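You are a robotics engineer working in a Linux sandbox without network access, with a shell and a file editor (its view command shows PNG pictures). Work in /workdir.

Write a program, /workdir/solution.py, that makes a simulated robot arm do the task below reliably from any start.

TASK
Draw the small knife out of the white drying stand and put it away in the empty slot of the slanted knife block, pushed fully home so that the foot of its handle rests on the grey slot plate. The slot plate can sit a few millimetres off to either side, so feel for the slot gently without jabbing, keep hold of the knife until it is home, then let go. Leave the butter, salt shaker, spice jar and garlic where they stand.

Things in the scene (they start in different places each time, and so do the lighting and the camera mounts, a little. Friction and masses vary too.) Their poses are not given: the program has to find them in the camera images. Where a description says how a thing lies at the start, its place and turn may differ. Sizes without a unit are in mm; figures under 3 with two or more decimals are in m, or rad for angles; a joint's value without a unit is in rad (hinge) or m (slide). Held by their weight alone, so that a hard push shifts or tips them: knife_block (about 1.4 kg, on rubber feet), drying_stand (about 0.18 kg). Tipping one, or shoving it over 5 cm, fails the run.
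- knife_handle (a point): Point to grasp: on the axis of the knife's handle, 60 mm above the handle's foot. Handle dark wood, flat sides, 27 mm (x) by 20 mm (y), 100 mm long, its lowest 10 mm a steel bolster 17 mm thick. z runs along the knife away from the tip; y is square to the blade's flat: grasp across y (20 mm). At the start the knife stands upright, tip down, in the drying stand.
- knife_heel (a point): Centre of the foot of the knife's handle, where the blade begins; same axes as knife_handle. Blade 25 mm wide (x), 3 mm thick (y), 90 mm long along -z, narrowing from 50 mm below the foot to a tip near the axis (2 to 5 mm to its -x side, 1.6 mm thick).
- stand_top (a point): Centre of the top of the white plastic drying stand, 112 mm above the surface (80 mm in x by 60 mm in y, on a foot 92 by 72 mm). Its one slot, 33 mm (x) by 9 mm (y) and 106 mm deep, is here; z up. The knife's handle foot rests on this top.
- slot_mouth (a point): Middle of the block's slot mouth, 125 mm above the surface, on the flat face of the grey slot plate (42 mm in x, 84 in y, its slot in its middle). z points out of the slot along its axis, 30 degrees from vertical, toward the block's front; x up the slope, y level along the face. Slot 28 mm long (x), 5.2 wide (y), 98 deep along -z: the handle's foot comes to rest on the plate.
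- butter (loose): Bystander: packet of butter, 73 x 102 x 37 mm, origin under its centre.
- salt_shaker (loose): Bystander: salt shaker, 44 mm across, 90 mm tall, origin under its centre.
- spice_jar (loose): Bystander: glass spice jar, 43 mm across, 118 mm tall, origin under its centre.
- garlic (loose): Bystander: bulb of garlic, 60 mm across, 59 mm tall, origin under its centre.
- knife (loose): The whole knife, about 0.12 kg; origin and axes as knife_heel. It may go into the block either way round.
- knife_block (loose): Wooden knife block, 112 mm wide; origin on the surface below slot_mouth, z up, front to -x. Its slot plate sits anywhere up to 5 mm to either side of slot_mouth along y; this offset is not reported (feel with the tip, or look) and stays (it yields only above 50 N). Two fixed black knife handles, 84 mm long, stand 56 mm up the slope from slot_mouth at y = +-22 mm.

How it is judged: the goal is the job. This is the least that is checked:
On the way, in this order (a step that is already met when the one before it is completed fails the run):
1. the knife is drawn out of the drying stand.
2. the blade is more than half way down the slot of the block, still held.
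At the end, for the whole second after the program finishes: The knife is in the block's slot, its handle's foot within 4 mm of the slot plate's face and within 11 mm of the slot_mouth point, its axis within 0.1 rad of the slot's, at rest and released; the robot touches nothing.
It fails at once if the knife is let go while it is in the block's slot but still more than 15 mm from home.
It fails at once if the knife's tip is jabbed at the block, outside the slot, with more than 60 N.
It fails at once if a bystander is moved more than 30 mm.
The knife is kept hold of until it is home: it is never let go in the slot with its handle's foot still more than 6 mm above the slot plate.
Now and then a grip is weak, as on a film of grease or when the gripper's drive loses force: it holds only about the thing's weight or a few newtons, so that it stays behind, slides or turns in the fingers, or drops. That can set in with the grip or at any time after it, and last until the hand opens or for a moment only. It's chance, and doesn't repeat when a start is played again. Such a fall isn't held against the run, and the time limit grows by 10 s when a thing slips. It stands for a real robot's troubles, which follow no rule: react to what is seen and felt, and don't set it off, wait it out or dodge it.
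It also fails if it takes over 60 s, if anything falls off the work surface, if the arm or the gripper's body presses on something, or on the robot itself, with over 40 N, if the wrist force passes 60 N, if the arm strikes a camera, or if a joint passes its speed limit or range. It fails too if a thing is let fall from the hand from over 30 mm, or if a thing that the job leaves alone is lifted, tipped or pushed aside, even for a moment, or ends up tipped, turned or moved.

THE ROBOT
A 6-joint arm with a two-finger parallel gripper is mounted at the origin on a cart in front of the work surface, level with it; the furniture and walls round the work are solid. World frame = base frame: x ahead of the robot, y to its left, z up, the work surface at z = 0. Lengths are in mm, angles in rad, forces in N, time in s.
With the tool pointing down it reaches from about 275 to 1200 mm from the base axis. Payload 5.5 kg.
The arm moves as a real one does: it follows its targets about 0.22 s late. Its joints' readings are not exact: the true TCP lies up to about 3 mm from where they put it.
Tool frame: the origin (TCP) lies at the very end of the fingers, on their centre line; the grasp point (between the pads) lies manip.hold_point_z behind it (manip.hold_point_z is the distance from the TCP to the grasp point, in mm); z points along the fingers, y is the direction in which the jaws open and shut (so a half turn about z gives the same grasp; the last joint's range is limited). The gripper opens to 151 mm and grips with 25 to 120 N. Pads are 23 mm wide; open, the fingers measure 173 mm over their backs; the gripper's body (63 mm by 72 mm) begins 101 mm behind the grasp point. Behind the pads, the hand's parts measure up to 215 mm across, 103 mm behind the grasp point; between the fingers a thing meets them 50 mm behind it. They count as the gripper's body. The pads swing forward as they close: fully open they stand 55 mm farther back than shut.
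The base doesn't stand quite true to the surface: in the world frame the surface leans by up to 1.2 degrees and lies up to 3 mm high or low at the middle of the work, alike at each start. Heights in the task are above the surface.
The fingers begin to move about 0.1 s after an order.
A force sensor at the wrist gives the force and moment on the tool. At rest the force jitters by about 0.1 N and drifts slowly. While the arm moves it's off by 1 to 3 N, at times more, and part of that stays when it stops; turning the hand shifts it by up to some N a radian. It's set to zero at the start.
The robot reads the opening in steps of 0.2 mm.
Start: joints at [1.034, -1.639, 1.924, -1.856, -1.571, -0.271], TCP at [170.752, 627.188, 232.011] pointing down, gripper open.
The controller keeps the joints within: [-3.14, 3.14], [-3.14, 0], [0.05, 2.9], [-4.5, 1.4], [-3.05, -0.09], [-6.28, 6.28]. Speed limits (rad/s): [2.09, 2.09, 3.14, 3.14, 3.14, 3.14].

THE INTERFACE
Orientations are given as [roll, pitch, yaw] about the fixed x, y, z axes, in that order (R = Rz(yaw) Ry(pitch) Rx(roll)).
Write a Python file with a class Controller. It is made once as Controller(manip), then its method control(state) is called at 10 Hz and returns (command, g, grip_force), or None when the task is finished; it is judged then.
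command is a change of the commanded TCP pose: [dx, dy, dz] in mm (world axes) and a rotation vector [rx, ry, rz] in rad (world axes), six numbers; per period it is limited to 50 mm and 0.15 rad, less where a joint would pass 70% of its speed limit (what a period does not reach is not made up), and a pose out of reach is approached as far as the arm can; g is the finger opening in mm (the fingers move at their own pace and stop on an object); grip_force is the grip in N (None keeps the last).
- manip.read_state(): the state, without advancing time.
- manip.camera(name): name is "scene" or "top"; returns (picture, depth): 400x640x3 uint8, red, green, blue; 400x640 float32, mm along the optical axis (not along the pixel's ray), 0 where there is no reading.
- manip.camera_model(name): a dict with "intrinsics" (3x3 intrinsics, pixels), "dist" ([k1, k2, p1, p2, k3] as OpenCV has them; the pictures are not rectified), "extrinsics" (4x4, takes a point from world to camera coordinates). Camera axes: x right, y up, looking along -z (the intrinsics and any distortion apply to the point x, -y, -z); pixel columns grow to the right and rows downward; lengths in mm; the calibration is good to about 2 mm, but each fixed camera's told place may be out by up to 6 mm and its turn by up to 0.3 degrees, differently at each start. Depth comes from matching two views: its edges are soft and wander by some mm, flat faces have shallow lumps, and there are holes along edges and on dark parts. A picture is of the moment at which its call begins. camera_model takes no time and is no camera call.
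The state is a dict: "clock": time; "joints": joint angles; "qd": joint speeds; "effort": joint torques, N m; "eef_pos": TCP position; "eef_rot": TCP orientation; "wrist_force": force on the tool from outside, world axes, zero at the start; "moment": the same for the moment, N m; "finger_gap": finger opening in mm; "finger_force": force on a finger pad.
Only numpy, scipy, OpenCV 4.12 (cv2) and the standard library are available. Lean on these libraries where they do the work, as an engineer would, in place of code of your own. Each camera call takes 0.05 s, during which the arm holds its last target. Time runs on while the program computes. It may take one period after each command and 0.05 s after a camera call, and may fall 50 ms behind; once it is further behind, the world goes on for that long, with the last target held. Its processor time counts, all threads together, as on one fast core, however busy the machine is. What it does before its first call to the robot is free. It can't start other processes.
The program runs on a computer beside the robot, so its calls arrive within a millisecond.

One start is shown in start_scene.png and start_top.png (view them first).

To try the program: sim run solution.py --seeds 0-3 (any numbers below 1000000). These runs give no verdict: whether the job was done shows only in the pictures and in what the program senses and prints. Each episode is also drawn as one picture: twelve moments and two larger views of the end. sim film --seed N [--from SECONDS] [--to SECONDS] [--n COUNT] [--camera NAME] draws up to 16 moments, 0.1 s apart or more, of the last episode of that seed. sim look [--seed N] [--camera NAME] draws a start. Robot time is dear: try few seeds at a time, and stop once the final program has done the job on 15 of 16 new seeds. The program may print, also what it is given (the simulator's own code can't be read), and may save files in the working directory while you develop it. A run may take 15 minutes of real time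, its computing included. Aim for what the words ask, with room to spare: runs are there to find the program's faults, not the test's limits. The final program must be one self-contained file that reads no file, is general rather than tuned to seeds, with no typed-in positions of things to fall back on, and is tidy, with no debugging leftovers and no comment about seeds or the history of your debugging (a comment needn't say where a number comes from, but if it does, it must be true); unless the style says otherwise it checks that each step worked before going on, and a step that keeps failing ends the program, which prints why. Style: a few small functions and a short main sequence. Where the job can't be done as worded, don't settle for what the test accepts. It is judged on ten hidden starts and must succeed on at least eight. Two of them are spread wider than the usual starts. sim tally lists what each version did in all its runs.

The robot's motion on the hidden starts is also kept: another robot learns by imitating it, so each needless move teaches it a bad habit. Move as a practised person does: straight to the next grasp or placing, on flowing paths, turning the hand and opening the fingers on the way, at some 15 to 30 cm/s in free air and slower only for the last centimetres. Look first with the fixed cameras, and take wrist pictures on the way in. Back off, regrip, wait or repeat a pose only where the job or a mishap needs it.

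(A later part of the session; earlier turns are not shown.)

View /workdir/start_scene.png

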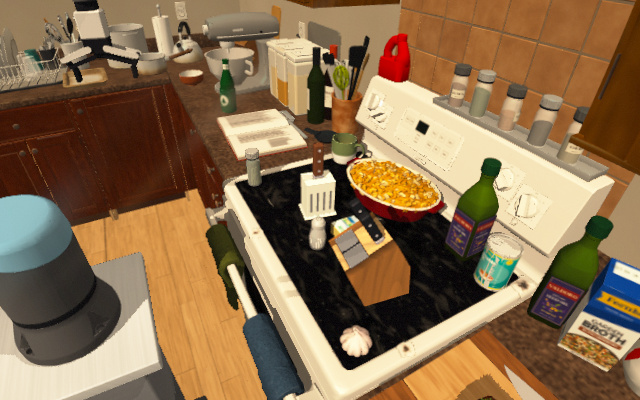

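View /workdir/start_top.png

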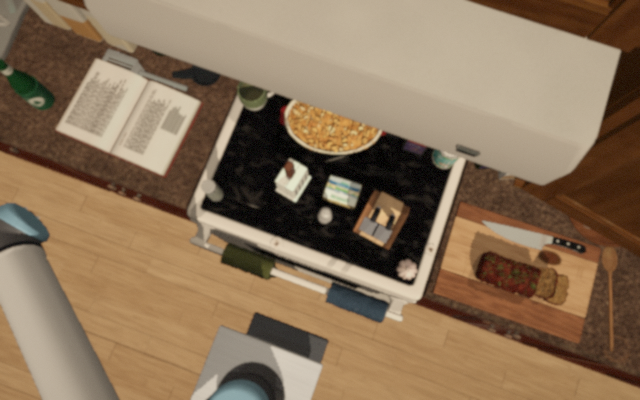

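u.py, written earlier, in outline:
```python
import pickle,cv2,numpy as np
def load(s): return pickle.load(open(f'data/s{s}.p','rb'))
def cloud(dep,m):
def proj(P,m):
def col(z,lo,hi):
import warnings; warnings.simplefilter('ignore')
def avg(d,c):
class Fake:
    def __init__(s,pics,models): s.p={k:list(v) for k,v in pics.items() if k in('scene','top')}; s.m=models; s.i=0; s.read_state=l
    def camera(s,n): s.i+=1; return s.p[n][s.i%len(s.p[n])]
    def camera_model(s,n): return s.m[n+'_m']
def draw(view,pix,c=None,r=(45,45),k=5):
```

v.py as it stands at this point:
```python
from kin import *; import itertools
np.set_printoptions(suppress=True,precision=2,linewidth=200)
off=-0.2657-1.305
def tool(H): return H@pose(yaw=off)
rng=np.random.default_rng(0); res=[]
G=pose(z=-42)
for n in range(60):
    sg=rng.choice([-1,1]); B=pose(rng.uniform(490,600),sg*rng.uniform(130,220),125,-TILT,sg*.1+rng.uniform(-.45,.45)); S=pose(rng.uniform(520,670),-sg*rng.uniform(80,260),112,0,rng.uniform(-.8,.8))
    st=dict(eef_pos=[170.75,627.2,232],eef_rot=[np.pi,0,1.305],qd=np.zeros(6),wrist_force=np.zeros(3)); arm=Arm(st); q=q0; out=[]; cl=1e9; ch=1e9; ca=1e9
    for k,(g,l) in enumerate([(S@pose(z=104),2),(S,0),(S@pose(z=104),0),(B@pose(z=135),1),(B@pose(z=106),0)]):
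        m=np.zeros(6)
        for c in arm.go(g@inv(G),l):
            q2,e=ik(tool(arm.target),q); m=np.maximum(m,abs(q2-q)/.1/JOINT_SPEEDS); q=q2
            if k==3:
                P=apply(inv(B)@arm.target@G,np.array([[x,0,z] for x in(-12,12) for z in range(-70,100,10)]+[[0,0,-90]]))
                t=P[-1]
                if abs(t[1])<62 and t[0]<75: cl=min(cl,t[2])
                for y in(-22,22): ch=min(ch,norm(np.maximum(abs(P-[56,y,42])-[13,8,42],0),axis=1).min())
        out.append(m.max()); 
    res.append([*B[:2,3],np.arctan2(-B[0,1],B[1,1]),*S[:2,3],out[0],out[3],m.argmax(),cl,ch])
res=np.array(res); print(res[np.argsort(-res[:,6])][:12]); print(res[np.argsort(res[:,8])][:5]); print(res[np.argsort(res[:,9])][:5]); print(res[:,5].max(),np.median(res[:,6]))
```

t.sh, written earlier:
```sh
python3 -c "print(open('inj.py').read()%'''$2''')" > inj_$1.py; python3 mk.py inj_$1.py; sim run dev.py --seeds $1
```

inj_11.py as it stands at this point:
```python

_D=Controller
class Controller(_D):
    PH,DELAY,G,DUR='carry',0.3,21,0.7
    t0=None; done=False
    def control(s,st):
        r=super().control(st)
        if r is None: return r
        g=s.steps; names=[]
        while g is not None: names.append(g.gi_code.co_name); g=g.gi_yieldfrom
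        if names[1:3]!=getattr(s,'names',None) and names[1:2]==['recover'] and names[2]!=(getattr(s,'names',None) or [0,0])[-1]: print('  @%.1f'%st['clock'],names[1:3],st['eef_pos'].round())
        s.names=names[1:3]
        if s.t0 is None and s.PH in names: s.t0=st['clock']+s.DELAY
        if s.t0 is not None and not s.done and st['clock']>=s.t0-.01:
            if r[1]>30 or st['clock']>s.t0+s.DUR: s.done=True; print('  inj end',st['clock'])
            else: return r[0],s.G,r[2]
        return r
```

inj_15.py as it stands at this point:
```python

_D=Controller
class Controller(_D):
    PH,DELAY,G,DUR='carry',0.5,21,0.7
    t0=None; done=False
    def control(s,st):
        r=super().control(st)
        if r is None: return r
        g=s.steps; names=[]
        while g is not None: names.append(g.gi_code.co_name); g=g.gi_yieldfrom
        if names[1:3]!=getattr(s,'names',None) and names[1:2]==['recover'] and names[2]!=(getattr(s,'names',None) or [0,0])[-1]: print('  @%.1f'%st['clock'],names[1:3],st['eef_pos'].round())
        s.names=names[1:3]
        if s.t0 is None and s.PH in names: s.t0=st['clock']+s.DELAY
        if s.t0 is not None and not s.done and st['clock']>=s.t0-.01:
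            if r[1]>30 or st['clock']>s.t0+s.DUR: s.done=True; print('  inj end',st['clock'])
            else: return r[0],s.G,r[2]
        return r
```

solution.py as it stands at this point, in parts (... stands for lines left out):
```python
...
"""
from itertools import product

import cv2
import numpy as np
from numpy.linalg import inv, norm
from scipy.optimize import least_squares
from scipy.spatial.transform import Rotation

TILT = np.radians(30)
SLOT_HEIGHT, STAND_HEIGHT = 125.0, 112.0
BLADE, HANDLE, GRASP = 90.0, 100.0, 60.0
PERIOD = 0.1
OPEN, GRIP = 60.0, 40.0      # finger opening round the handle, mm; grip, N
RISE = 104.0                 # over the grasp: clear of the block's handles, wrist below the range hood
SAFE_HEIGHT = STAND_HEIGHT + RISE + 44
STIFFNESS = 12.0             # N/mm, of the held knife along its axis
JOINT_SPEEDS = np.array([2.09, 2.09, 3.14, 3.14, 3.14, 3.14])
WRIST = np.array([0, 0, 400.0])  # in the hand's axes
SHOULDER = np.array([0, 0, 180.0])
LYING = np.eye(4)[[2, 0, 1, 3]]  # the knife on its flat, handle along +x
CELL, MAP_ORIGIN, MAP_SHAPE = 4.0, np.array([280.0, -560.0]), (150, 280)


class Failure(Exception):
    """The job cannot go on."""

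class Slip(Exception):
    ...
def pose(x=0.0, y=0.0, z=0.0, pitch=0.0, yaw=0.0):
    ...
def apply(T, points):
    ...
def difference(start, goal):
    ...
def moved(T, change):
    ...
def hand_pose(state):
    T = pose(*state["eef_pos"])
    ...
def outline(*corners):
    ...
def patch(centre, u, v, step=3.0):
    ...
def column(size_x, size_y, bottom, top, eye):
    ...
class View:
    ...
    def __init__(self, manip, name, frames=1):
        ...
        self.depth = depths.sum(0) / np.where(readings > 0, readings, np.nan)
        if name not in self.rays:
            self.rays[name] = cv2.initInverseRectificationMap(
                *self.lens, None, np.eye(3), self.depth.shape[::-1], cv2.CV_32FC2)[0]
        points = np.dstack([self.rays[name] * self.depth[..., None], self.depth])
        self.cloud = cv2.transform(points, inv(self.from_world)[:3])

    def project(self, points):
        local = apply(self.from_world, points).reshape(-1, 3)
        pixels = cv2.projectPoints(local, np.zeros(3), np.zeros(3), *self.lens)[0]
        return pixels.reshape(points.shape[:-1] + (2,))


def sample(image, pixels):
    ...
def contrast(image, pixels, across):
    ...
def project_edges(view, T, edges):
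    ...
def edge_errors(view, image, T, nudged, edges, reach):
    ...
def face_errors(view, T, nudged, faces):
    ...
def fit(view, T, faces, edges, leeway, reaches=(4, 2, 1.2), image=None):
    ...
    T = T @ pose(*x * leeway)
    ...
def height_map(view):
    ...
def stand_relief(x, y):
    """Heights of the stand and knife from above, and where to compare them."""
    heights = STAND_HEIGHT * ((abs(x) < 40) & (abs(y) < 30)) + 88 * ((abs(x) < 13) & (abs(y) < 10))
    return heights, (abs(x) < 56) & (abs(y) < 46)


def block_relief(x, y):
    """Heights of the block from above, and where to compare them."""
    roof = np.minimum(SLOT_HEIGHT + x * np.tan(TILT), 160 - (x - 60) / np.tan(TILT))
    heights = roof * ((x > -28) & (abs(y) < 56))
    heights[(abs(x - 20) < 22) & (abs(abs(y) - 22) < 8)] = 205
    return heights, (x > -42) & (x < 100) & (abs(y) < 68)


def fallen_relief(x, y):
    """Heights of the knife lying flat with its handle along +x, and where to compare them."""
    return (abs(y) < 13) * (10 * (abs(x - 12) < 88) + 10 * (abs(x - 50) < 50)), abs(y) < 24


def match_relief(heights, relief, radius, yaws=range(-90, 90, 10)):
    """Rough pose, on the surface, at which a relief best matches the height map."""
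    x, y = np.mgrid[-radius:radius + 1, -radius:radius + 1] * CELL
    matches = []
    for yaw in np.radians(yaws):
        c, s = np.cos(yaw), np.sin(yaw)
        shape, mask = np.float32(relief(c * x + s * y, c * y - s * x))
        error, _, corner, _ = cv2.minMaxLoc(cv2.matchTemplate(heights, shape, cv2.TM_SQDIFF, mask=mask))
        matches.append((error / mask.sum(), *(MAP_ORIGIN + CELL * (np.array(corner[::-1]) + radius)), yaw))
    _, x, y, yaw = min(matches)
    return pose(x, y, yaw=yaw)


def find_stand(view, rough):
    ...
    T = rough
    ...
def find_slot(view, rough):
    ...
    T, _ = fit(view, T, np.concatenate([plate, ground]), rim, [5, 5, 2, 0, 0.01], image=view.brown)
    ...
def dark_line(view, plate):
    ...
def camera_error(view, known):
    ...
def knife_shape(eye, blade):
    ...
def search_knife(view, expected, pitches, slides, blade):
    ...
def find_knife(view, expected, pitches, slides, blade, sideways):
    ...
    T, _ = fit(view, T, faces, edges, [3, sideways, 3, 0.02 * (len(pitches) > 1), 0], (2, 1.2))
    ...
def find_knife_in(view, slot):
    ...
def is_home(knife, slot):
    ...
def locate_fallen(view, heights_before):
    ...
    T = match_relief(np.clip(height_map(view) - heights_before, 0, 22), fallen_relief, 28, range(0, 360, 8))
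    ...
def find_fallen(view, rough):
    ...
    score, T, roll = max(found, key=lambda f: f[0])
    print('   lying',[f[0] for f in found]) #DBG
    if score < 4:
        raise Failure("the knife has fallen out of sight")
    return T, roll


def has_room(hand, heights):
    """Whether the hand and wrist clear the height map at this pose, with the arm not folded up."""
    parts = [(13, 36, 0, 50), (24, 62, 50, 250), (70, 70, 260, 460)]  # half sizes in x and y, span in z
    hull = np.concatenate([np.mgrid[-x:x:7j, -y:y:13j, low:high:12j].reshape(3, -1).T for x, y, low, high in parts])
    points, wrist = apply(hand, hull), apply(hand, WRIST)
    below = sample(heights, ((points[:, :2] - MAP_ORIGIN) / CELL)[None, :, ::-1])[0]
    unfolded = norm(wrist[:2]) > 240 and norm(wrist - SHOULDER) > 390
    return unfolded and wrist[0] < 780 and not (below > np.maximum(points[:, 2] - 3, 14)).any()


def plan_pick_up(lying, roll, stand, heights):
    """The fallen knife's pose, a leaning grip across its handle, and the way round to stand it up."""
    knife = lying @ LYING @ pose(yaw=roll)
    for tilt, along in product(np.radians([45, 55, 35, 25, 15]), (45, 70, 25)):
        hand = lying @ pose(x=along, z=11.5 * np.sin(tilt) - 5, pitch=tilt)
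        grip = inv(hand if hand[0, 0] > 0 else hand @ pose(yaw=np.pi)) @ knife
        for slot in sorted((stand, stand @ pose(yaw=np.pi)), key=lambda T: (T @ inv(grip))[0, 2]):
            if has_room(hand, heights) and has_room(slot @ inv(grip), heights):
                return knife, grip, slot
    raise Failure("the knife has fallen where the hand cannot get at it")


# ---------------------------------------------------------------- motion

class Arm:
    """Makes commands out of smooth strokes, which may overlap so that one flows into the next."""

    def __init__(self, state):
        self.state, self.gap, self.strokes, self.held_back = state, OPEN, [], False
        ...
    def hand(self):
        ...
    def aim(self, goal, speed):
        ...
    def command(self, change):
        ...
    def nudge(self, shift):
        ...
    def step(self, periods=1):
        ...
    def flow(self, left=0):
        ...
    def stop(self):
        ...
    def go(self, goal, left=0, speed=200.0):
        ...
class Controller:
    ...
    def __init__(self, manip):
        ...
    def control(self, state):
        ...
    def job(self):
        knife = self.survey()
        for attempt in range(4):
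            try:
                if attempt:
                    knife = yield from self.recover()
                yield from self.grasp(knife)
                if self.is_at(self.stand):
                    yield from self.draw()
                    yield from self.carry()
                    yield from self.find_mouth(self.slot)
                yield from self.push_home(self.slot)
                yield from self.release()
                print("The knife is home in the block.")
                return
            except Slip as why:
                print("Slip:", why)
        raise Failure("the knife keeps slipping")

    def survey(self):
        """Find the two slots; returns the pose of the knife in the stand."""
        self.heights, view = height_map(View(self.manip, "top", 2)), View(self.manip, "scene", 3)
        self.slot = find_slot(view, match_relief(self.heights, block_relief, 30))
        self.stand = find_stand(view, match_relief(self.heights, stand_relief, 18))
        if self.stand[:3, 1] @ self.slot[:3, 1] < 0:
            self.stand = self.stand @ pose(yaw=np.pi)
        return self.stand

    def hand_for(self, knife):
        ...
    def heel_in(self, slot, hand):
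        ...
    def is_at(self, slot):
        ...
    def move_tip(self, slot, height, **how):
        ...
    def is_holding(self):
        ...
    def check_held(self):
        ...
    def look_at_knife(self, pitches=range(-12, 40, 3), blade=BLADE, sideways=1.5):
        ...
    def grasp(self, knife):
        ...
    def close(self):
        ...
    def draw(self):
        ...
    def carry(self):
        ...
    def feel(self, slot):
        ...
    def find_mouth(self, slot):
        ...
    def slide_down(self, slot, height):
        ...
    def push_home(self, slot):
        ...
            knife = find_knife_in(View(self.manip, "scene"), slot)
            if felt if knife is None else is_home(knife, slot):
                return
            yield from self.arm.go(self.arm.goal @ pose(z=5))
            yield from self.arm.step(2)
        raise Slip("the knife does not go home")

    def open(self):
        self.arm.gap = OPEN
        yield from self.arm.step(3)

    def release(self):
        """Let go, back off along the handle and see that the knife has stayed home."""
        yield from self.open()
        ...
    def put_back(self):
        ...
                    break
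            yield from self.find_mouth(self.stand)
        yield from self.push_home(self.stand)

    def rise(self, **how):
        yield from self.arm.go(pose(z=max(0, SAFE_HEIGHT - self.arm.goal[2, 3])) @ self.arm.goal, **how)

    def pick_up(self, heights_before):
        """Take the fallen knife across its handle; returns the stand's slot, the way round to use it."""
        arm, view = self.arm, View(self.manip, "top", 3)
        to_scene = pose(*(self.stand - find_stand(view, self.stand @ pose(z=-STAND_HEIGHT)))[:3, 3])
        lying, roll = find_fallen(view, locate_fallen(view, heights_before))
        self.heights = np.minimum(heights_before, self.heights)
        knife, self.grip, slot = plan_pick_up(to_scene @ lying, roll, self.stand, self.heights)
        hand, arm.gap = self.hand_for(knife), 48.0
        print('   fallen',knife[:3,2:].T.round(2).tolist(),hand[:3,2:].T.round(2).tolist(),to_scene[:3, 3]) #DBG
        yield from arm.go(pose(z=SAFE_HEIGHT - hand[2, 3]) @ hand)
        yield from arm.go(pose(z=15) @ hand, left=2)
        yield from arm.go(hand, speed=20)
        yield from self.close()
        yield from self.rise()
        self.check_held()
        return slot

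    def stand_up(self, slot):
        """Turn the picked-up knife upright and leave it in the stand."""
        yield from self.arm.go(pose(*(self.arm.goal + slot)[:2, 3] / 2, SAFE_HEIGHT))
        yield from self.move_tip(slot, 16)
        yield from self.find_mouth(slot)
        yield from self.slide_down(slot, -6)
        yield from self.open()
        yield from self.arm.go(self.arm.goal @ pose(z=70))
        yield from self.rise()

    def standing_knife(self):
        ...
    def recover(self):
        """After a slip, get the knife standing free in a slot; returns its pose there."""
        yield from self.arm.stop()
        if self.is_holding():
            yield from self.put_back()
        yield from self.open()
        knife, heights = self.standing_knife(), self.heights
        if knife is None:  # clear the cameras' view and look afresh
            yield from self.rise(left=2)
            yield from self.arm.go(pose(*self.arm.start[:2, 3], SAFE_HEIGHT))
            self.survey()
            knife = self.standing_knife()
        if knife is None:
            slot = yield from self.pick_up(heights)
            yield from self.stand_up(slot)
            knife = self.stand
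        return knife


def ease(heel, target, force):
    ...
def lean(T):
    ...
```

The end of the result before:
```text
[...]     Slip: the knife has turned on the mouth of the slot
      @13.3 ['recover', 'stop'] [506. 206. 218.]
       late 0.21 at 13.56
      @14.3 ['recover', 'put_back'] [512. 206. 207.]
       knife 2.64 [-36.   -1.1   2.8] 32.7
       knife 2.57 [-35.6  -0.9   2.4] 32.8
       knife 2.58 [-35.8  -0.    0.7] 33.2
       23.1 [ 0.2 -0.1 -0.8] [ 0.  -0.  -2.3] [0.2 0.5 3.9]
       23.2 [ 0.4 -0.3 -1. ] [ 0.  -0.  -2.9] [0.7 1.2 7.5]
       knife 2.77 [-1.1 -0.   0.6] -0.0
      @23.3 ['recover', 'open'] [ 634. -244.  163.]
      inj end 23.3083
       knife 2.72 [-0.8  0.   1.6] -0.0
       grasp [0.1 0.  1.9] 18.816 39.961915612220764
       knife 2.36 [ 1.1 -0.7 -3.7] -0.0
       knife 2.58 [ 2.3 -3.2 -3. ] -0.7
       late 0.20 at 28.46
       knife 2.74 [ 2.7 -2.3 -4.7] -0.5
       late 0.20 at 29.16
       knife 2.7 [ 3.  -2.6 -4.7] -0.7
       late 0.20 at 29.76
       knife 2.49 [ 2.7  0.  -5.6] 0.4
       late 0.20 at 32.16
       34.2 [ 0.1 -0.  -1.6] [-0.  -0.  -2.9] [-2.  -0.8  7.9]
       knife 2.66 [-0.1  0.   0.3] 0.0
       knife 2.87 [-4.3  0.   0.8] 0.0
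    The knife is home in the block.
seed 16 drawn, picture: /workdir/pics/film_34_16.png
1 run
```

```bash
cd /workdir; python3 - <<'E'
s=open('solution.py').read()
def rep(a,b):
    global s
    assert s.count(a)==1,(a,s.count(a)); s=s.replace(a,b)
a=s.index("def has_room"); b=s.index("# ---------------------------------------------------------------- motion")
s=s[:a]+'''class Room:
    """What stands on the surface and what hangs above it, for planning how to pick the knife up."""

    parts = [(13, 36, 0, 50), (24, 62, 50, 250), (70, 70, 260, 460)]  # of the hand: half x, half y, span in z
    hull = np.concatenate([np.mgrid[-x:x:7j, -y:y:13j, low:high:12j].reshape(3, -1).T for x, y, low, high in parts])

    def __init__(self, heights, views):
        points = np.concatenate([view.cloud[::4, ::4].reshape(-1, 3) for view in views])
        self.heights, self.overhead = heights, KDTree(points[(points[:, 0] > 450) & (points[:, 2] > 280)])

    def is_free(self, points):
        below = sample(self.heights, ((points[:, :2] - MAP_ORIGIN) / CELL)[None, :, ::-1])[0]
        return not (below > np.maximum(points[:, 2] - 3, 14)).any()

    def admits(self, hand):
        """Whether the hand can come down to this pose, the wrist clear and the arm not folded up."""
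        wrist = apply(hand, WRIST)
        swept = np.linspace(wrist, wrist + [0, 0, SAFE_HEIGHT - hand[2, 3]], 5)
        return (norm(wrist[:2]) > 240 and norm(wrist - SHOULDER) > 390 and wrist[0] < 760
                and self.is_free(apply(hand, self.hull)) and self.overhead.query(swept)[0].min() > 150)


def grips_across(lying, tilts, like, room):
    """Hand poses across the lying knife's handle that have room, leaning toward the handle's end."""
    for tilt, along in product(np.radians(tilts), (45, 70, 25)):
        hand = lying @ pose(x=along, z=11.5 * np.sin(tilt) - 5, pitch=tilt)
        if room.admits(hand):
            yield hand if hand[:3, 1] @ like[:3, 1] > 0 else hand @ pose(yaw=np.pi)


def plan_stand_up(lying, roll, like, stand, room):
    """A hand pose, grip and way round into the stand that take the lying knife there; or None."""
    for hand in grips_across(lying, [45, 55], like, room):
        grip = inv(hand) @ lying @ LYING @ pose(yaw=roll)
        for slot in sorted((stand, stand @ pose(yaw=np.pi)), key=lambda T: (T @ inv(grip))[0, 2]):
            if room.admits(slot @ inv(grip)):
                return hand, grip, slot
    return None


def plan_shift(lying, roll, stand, slot, room):
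    """Hand poses that take up an awkwardly lying knife and lay it down better, and the plan from there."""
    low, high = np.sort([stand[:2, 3], slot[:2, 3]], axis=0) + [[-60], [60]]
    height = stand[2, 3] - STAND_HEIGHT + (13.5 if roll else 10) + 1
    footprint = np.mgrid[-100:111:10, -24:25:12, :1].reshape(3, -1).T
    spots = sorted(product(*(np.arange(a, b, 25) for a, b in zip(low, high))), key=lambda p: norm(p - lying[:2, 3]))
    take = next(grips_across(lying, [0], np.eye(4), room), None)
    for spot, yaw in product(spots if take is not None else [], np.radians(range(-140, 141, 20))):
        lay = pose(*spot, height - 5, yaw=yaw)
        there = lay @ inv(take) @ lying
        points = apply(there, footprint)
        if points[:, 0].min() > low[0] - 20 and abs(yaw - np.arctan2(take[1, 0], take[0, 0])) < 3:
            plan = room.is_free(points) and room.admits(lay) and plan_stand_up(there, roll, lay, stand, room)
            if plan:
                return take, lay, plan
    raise Failure("the knife has fallen where the hand cannot get at it")


'''+s[b:]
rep("from scipy.spatial.transform","from scipy.spatial import KDTree\nfrom scipy.spatial.transform")
a=s.index("    def pick_up(self"); b=s.index("    def stand_up(")
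s=s[:a]+'''    def come_down(self, hand):
        """Go over to a hand pose near the surface and down to it."""
        hand = inv(self.to_camera) @ hand
        over = max(SAFE_HEIGHT - hand[2, 3], 0) if norm((hand - self.arm.goal)[:2, 3]) > 40 else 60
        yield from self.arm.go(pose(z=over) @ hand)
        yield from self.arm.go(pose(z=15) @ hand, left=2)
        yield from self.arm.go(hand, speed=20)

    def take(self, hand):
        self.arm.gap = NARROW
        yield from self.come_down(hand)
        yield from self.close()
        yield from self.rise()
        self.check_held()

    def pick_up(self, heights_before):
        """Take the fallen knife across its handle; returns the stand's slot, the way round to use it."""
        view = View(self.manip, "top", 3)
        to_scene = pose(*(self.stand - find_stand(view, self.stand @ pose(z=-STAND_HEIGHT)))[:3, 3])
        lying, roll = find_fallen(view, locate_fallen(view, heights_before))
        lying, self.heights = to_scene @ lying, np.minimum(heights_before, self.heights)
        room = Room(self.heights, [view, View(self.manip, "scene")])
        plan = plan_stand_up(lying, roll, np.eye(4), self.stand, room)
        if plan is None:
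            take, lay, plan = plan_shift(lying, roll, self.stand, self.slot, room)
            print('   shift',take[:3,[0,3]].T.round(2).tolist(),lay[:3,[0,3]].T.round(2).tolist()) #DBG
            yield from self.take(take)
            yield from self.come_down(lay)
            yield from self.open(NARROW)
            yield from self.arm.go(self.arm.goal @ pose(z=50))
        hand, self.grip, slot = plan
        print('   plan',hand[:3,2:].T.round(2).tolist(),(slot@inv(self.grip))[:3,2]) #DBG
        yield from self.take(hand)
        return slot

'''+s[b:]
rep('''    def open(self):
        self.arm.gap = OPEN''','''    def open(self, gap=OPEN):
        self.arm.gap = gap''')
rep("OPEN, GRIP = 60.0, 40.0      # finger opening round the handle, mm; grip, N","OPEN, NARROW = 60.0, 48.0    # finger openings round the standing and the lying knife\nGRIP = 40.0                  # N")
open('solution.py','w').write(s)
E
cat > v.py <<'E'
from u import *; from solution import *; import glob,time
def V(fs,n):
    ds=[pickle.load(open(f,'rb')) for f in fs]; d=dict(ds[0]); d[n]=[x[n][0] for x in ds]; return View(Fake(d,d),n,len(fs)),ds[-1]['c']
for dn in('edge','r50136','r50210','r49863'):
    fs=sorted(glob.glob(f'data/{dn}/*top.p')); a,_=V(fs[:2],'top'); b,c=V(fs[-3:],'top'); sc,_=V(sorted(glob.glob(f'data/{dn}/*scene.p'))[:1],'scene')
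    H=height_map(a); L,r=find_fallen(b,locate_fallen(b,H)); room=Room(np.minimum(H,height_map(b)),[b,sc]); t=time.time()
    p=plan_stand_up(L,r,np.eye(4),c['stand'],room); print(dn,r,L[:3,[0,3]].T.round(1).tolist(),c['stand'][:2,3],p is not None)
    try:
        if p is None: take,lay,p=plan_shift(L,r,c['stand'],c['slot'],room); print('  lay',lay[:3,[0,3]].T.round(1).tolist())
        print('  ',p[0][:3,2:].T.round(2).tolist(),apply(p[2]@inv(p[1]),WRIST))
    except Failure as e: print(e)
    print('  t',time.time()-t, 'stand ok',[room.admits(s@inv(inv(pose(x=45,z=3,pitch=np.radians(t)))@LYING@pose(yaw=r))) for t in(45,55) for s in (c['stand'],c['stand']@pose(yaw=np.pi))])
E
python3 v.py
```

```text
   lying [np.float32(5.6008444), np.float32(6.8094325)]
edge 1.5707963267948966 [[-0.8, -0.5, 0.0], [535.5, 103.8, 8.8]] [642.4  191.08] False
the knife has fallen where the hand cannot get at it
  t 0.0018608570098876953 stand ok [np.False_, np.True_, np.False_, np.True_]
   lying [np.float32(5.328112), np.float32(6.5524197)]
r50136 1.5707963267948966 [[0.0, 1.0, 0.0], [505.0, -20.0, 19.2]] [ 575.31 -242.55] False
the knife has fallen where the hand cannot get at it
  t 0.0022351741790771484 stand ok [np.False_, np.True_, np.False_, np.True_]
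   lying [np.float32(8.90522), np.float32(7.4862638)]
r50210 0 [[-1.0, 0.2, 0.0], [510.1, -12.5, 10.3]] [625.37 -64.72] False
the knife has fallen where the hand cannot get at it
  t 0.0556178092956543 stand ok [np.True_, np.False_, np.False_, np.False_]
   lying [np.float32(8.748617), np.float32(7.184773)]
r49863 0 [[-1.0, 0.1, 0.0], [486.8, -36.1, 14.5]] [646.7   41.35] False
the knife has fallen where the hand cannot get at it
  t 0.04478907585144043 stand ok [np.False_, np.False_, np.False_, np.False_]
```

```bash
cd /workdir; python3 - <<'E'
s=open('solution.py').read()
def rep(a,b):
    global s
    assert s.count(a)==1,(a,s.count(a)); s=s.replace(a,b)
rep("parts = [(13, 36, 0, 50), (24, 62, 50, 250), (70, 70, 260, 460)]  # of the hand: half x, half y, span in z",
"# The hand and wrist as boxes: half size in x and y, span in z.\n    parts = [(12, 33, 0, 45), (22, 54, 45, 120), (32, 40, 120, 260), (70, 70, 260, 460)]")
rep("60.0, 48.0","60.0, 44.0")
rep("np.concatenate([view.cloud[::4, ::4].reshape(-1, 3) for view in views])","np.concatenate([view.solid_points()[::7] for view in views])")
rep('''    def project(self, points):''','''    def solid_points(self):
        """The cloud without the false points that soft depth edges leave in mid-air."""
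        jump = cv2.morphologyEx(np.nan_to_num(self.depth), cv2.MORPH_GRADIENT, np.ones((3, 3)))
        return self.cloud[(jump < 50) & (self.depth > 0)]

    def project(self, points):''')
open('solution.py','w').write(s)
E
cat >> v.py <<'E'
P=room.overhead.data; im=np.zeros((500,1000,3),np.uint8)
for p,c in zip(P,col(P[:,2][None],280,900)[0]): cv2.circle(im,(int(500-p[1]/2),int(700-p[0]/2)),2,c.tolist(),-1)
im[::50]=90; im[:,::50]=90; cv2.imwrite('o.png',im)
E
python3 v.py
```

View /workdir/o.png

```text
   lying [np.float32(5.6008444), np.float32(6.8094325)]
edge 1.5707963267948966 [[-0.8, -0.5, 0.0], [535.5, 103.8, 8.8]] [642.4  191.08] False
the knife has fallen where the hand cannot get at it
  t 0.002541065216064453 stand ok [np.False_, np.True_, np.False_, np.True_]
   lying [np.float32(5.328112), np.float32(6.5524197)]
r50136 1.5707963267948966 [[0.0, 1.0, 0.0], [505.0, -20.0, 19.2]] [ 575.31 -242.55] False
the knife has fallen where the hand cannot get at it
  t 0.0026788711547851562 stand ok [np.False_, np.True_, np.False_, np.True_]
   lying [np.float32(8.90522), np.float32(7.4862638)]
r50210 0 [[-1.0, 0.2, 0.0], [510.1, -12.5, 10.3]] [625.37 -64.72] False
the knife has fallen where the hand cannot get at it
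  t 0.06248164176940918 stand ok [np.True_, np.False_, np.True_, np.False_]
   lying [np.float32(8.748617), np.float32(7.184773)]
r49863 0 [[-1.0, 0.1, 0.0], [486.8, -36.1, 14.5]] [646.7   41.35] False
the knife has fallen where the hand cannot get at it
  t 0.04688882827758789 stand ok [np.True_, np.True_, np.True_, np.True_]
```

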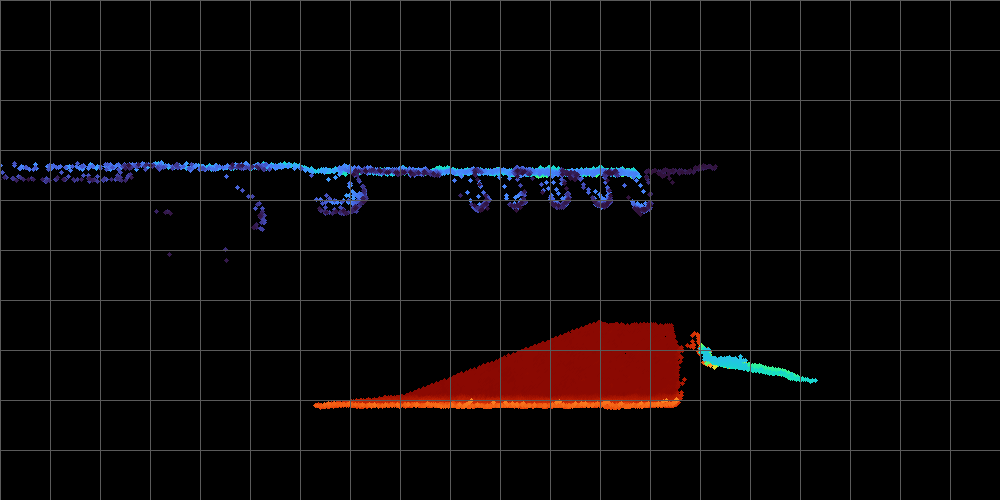

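```bash
cd /workdir; python3 - <<'E'
s=open('solution.py').read()
def rep(a,b):
    global s
    assert s.count(a)==1,(a,s.count(a)); s=s.replace(a,b)
a=s.index("class Room:"); b=s.index("def grips_across")
s=s[:a]+'''def is_free(points, heights):
    below = sample(heights, ((points[:, :2] - MAP_ORIGIN) / CELL)[None, :, ::-1])[0]
    return not (below > np.maximum(points[:, 2] - 3, 16)).any()


def has_room(hand, heights):
    """Whether the hand clears the height map, the arm is not folded up and the wrist is off the wall cupboards."""
    x, y, z = apply(hand, WRIST)
    unfolded = np.hypot(x, y) > 240 and norm([x, y, z - SHOULDER_HEIGHT]) > 390
    return unfolded and x < (760 if abs(y) < 240 else 520) and is_free(apply(hand, HULL), heights)


'''+s[b:]
a=s.index("    def solid_points"); b=s.index("    def project(self")
s=s[:a]+s[b:]
rep("from scipy.spatial import KDTree\n","")
rep("SHOULDER = np.array([0, 0, 180.0])\n",'''SHOULDER_HEIGHT = 180.0
HULL = np.concatenate([np.mgrid[-x:x:7j, -y:y:13j, low:high:12j].reshape(3, -1).T for x, y, low, high in (
    (12, 33, 0, 45), (22, 54, 45, 120), (32, 40, 120, 260), (70, 70, 260, 460))])  # pads, links, body, wrist
''')
rep('''        room = Room(self.heights, [view, View(self.manip, "scene")])\n''','')
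s=s.replace("self.stand, room)","self.stand, self.heights)").replace("self.slot, room)","self.slot, self.heights)")
s=s.replace("room.admits(hand)","has_room(hand, heights)").replace("room.admits(slot @ inv(grip))","has_room(slot @ inv(grip), heights)").replace("room.is_free(points) and room.admits(lay) and plan_stand_up(there, roll, lay, stand, room)","is_free(points, heights) and has_room(lay, heights) and plan_stand_up(there, roll, lay, stand, room)").replace(", room)",", heights)")
open('solution.py','w').write(s)
s=open('v.py').read()
s=s[:s.index("    print('  t'")].replace("Room(np.minimum(H,height_map(b)),[b,sc])","np.minimum(H,height_map(b))").replace("for dn in(","ims=[]\nfor dn in(")+'''    im=cv2.resize(col(room,0,60),None,fx=4,fy=4,interpolation=0)
    for q in apply(L,np.mgrid[-90:101:5,:1,:1].reshape(3,-1).T): cv2.circle(im,(int(q[1]+562),int(q[0]-278)),2,(255,255,255),-1)
    ims.append(im[::-1,::-1][50:,150:-150].copy()); print('t',time.time()-t,np.median(room[50:70,120:160]))
sheet(ims,2)
'''
open('v.py','w').write(s)
E
python3 v.py
```

View /workdir/o.png

```text
   lying [np.float32(5.6008444), np.float32(6.8094325)]
edge 1.5707963267948966 [[-0.8, -0.5, 0.0], [535.5, 103.8, 8.8]] [642.4  191.08] False
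  lay [[-0.5, 0.9, -0.0], [537.4, 102.6, 4.6]]
   [[0.35, -0.61, 0.71], [549.91, 80.96, 12.73]] [384.26 314.13 459.94]
t 0.009551525115966797 0.0
   lying [np.float32(5.328112), np.float32(6.5524197)]
r50136 1.5707963267948966 [[0.0, 1.0, 0.0], [505.0, -20.0, 19.2]] [ 575.31 -242.55] False
  lay [[0.2, 1.0, -0.0], [511.4, -77.5, 10.2]]
   [[0.12, 0.7, 0.71], [503.58, -121.86, 18.36]] [341.58 -77.76 420.57]
t 0.013700008392333984 6.9333878
   lying [np.float32(8.90522), np.float32(7.4862638)]
r50210 0 [[-1.0, 0.2, 0.0], [510.1, -12.5, 10.3]] [625.37 -64.72] False
  lay [[0.2, -1.0, -0.0], [516.2, -24.7, 7.0]]
   [[-0.12, 0.7, 0.71], [516.17, -24.72, 15.12]] [542.77 209.06 440.83]
t 0.006463050842285156 1.458223
   lying [np.float32(8.748617), np.float32(7.184773)]
r49863 0 [[-1.0, 0.1, 0.0], [486.8, -36.1, 14.5]] [646.7   41.35] False
the knife has fallen where the hand cannot get at it
t 0.0515589714050293 1.3650044
```

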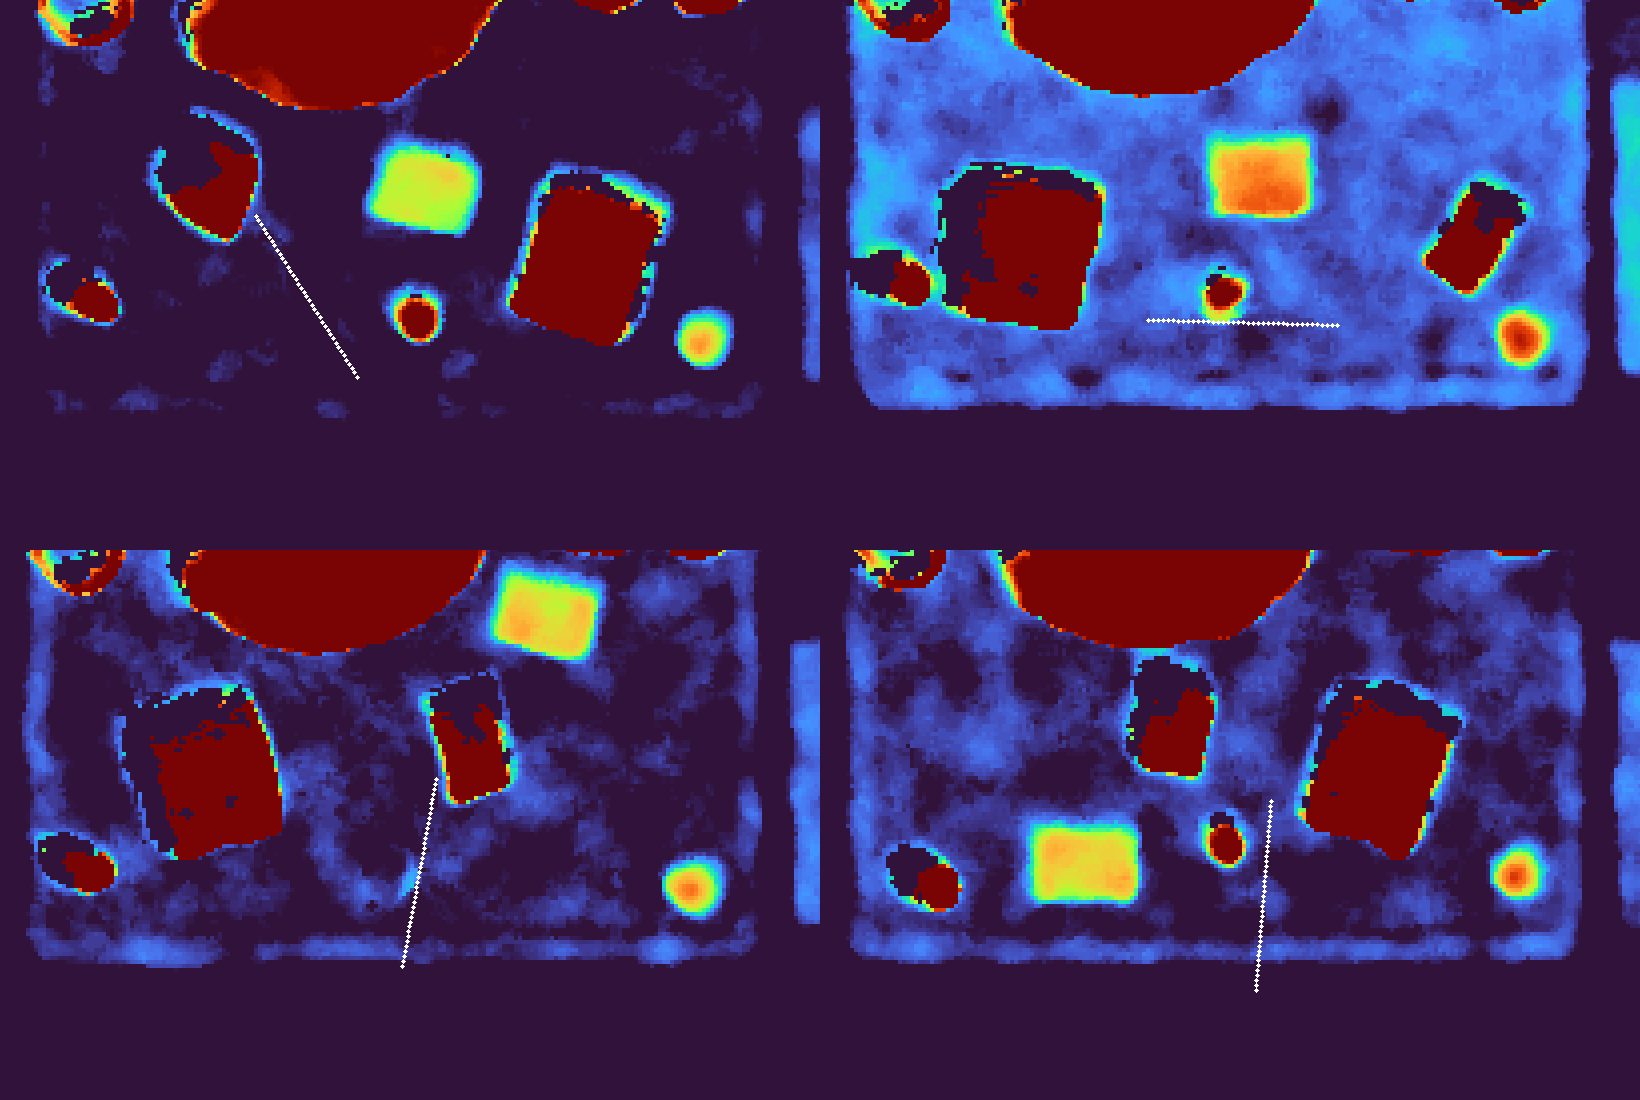

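```bash
cd /workdir; python3 - <<'E'
s=open('solution.py').read()
def rep(a,b):
    global s
    assert s.count(a)==1,(a,s.count(a)); s=s.replace(a,b)
rep("def is_free(",'''def obstacles(view, heights_before, lying):
    """The height map without the fallen knife, its shadows filled in."""
    heights = height_map(view)
    cells = np.dstack([*(np.indices(MAP_SHAPE) * CELL + MAP_ORIGIN[:, None, None]), np.full(MAP_SHAPE, lying[2, 3])])
    on_knife = (abs(apply(inv(lying), cells)[..., :2]) < [115, 26]).all(2)
    heights[on_knife] = np.minimum(heights, heights_before)[on_knife]
    return cv2.morphologyEx(heights, cv2.MORPH_CLOSE, np.ones((7, 7)))


def is_free(''')
rep("+ [[-60], [60]]","+ [[-60, -90], [90, 90]]")
rep('''        lying, self.heights = to_scene @ lying, np.minimum(heights_before, self.heights)
''','''        heights, lying = obstacles(view, heights_before, lying), to_scene @ lying
''')
s=s.replace("self.stand, self.heights)","self.stand, heights)").replace("self.slot, self.heights)","self.slot, heights)")
rep("        knife, heights = self.standing_knife(), self.heights\n","        knife = self.standing_knife()\n")
rep("self.pick_up(heights)","self.pick_up()"); rep("def pick_up(self, heights_before)","def pick_up(self)")
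rep("locate_fallen(view, heights_before))\n        heights, lying = obstacles(view, heights_before,","locate_fallen(view, self.first_heights))\n        heights, lying = obstacles(view, self.first_heights,")
rep('''        self.heights, view = height''','''        heights, view = height''')
s=s.replace("match_relief(self.heights","match_relief(heights")
rep('''"""Find the two slots; returns the pose of the knife in the stand."""''','''"""Find the two slots; returns the height map."""''')
rep("        return self.stand\n","        return heights\n")
rep("        knife = self.survey()\n        for attempt in range(4):\n            try:\n                if attempt:\n                    knife = yield from self.recover()\n",
    "        self.first_heights = self.survey()\n        for attempt in range(4):\n            try:\n                knife = (yield from self.recover()) if attempt else self.stand\n")
open('solution.py','w').write(s)
s=open('v.py').read()
open('v.py','w').write(s.replace("np.minimum(H,height_map(b))","obstacles(b,H,L)"))
E
python3 v.py;  bash t.sh 15 "'carry',0.3,21,0.7"; bash t.sh 17 "'carry',0.5,21,0.7"
```

```text
   lying [np.float32(5.6008444), np.float32(6.8094325)]
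edge 1.5707963267948966 [[-0.8, -0.5, 0.0], [535.5, 103.8, 8.8]] [642.4  191.08] False
  lay [[-0.5, 0.9, -0.0], [537.4, 97.6, 4.6]]
   [[0.35, -0.61, 0.71], [527.41, 114.93, 12.73]] [384.26 314.13 414.94]
t 0.010230302810668945 0.5211618
   lying [np.float32(5.328112), np.float32(6.5524197)]
r50136 1.5707963267948966 [[0.0, 1.0, 0.0], [505.0, -20.0, 19.2]] [ 575.31 -242.55] False
  lay [[0.2, 1.0, -0.0], [511.4, -82.5, 10.2]]
   [[0.12, 0.7, 0.71], [503.58, -126.86, 18.36]] [341.58 -77.76 420.57]
t 0.016148090362548828 8.229112
   lying [np.float32(8.90522), np.float32(7.4862638)]
r50210 0 [[-1.0, 0.2, 0.0], [510.1, -12.5, 10.3]] [625.37 -64.72] False
  lay [[0.2, -1.0, -0.0], [516.2, -4.7, 7.0]]
   [[-0.12, 0.7, 0.71], [516.17, -4.72, 15.12]] [542.77 209.06 440.83]
t 0.006872892379760742 2.33985
   lying [np.float32(8.748617), np.float32(7.184773)]
r49863 0 [[-1.0, 0.1, 0.0], [486.8, -36.1, 14.5]] [646.7   41.35] False
the knife has fallen where the hand cannot get at it
t 0.07082843780517578 2.9945621
seed 15: ran (15.0 s, 0.7 s of it while the program computed)
  peaks (forces smoothed over 0.04 s; joint_speed as a share of its limit): {'wrist_N': 6.84, 'joint_speed': 0.52}
  printed:
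    /workdir/data/r49863
       late 0.61 at 0.61
       cam [-5.  -5.8  3.4]
       grasp [-1.  -0.6  7. ] 18.816 40.39057731628418
       knife 2.69 [ 0.1 -1.  -1.6] 0.0
       knife 2.39 [ -6.2  -5.6 -45.5] 4.2
       late 0.20 at 7.31
      inj end 7.4083
    Slip: the knife is not between the fingers
      @7.8 ['recover', 'stop'] [487. -78. 301.]
      @8.6 ['recover', 'open'] [459. -94. 313.]
       knife 1.31 [ 7.9  0.  57.1] -0.0
       knife 1.11 [ 8.5 -0.  37.9] -0.0
      @8.9 ['recover', 'go'] [459. -94. 313.]
       knife 1.37 [ 3.7  0.  57.8] -0.0
       knife 1.11 [ 8.5  0.  37.9] -0.0
       lying [np.float32(4.400693), np.float32(5.4599814)]
    Giving up: the knife has fallen where the hand cannot get at it
seed 15 drawn, picture: /workdir/pics/film_35_15.png
1 run
seed 17: ran (24.8 s, 0.7 s of it while the program computed)
  peaks (forces smoothed over 0.04 s; joint_speed as a share of its limit): {'wrist_N': 45.01, 'joint_speed': 0.42}
  printed:
    /workdir/data/r49892
       late 0.63 at 0.63
       cam [-4.3 -0.2  2.7]
       grasp [-0.8  0.1  6.9] 18.816 40.34099042415619
       knife 2.55 [-2.2 -0.2 -0.2] -0.0
       knife 1.07 [-22.1  -0.3  17.9] 35.5
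    Slip: the knife is not to be seen in the hand
      @6.8 ['recover', 'stop'] [516. -14. 266.]
       late 0.21 at 7.04
      inj end 7.0417
      @7.7 ['recover', 'open'] [501. -86. 271.]
       knife 1.62 [ 8.2  0.  58.6] -0.0
       knife 1.34 [-5.   0.  55.5] -0.0
      @8.0 ['recover', 'go'] [501. -86. 271.]
       knife 1.49 [-10.3  -0.   59.5] -0.0
       knife 1.35 [-5.1  0.  55.5] -0.0
       lying [np.float32(8.100008), np.float32(7.0745797)]
       shift [[0.88, 0.48, 0.0], [484.98, -83.16, 9.88]] [[0.5, 0.87, -0.0], [550.24, -16.99, 5.49]]
      @12.1 ['recover', 'pick_up'] [175. 619. 260.]
       late 0.91 at 13.00
       grasp [-3.4  1.2 12.6] 24.576 40.05908131599426
       FORCE 23.4 [-7. -1. 23.]
       FORCE 23.5 [-16.   1.  50.]
    Giving up: the hand has run into something
seed 17 drawn, picture: /workdir/pics/film_36_17.png
1 run
```

View /workdir/pics/film_35_15.png

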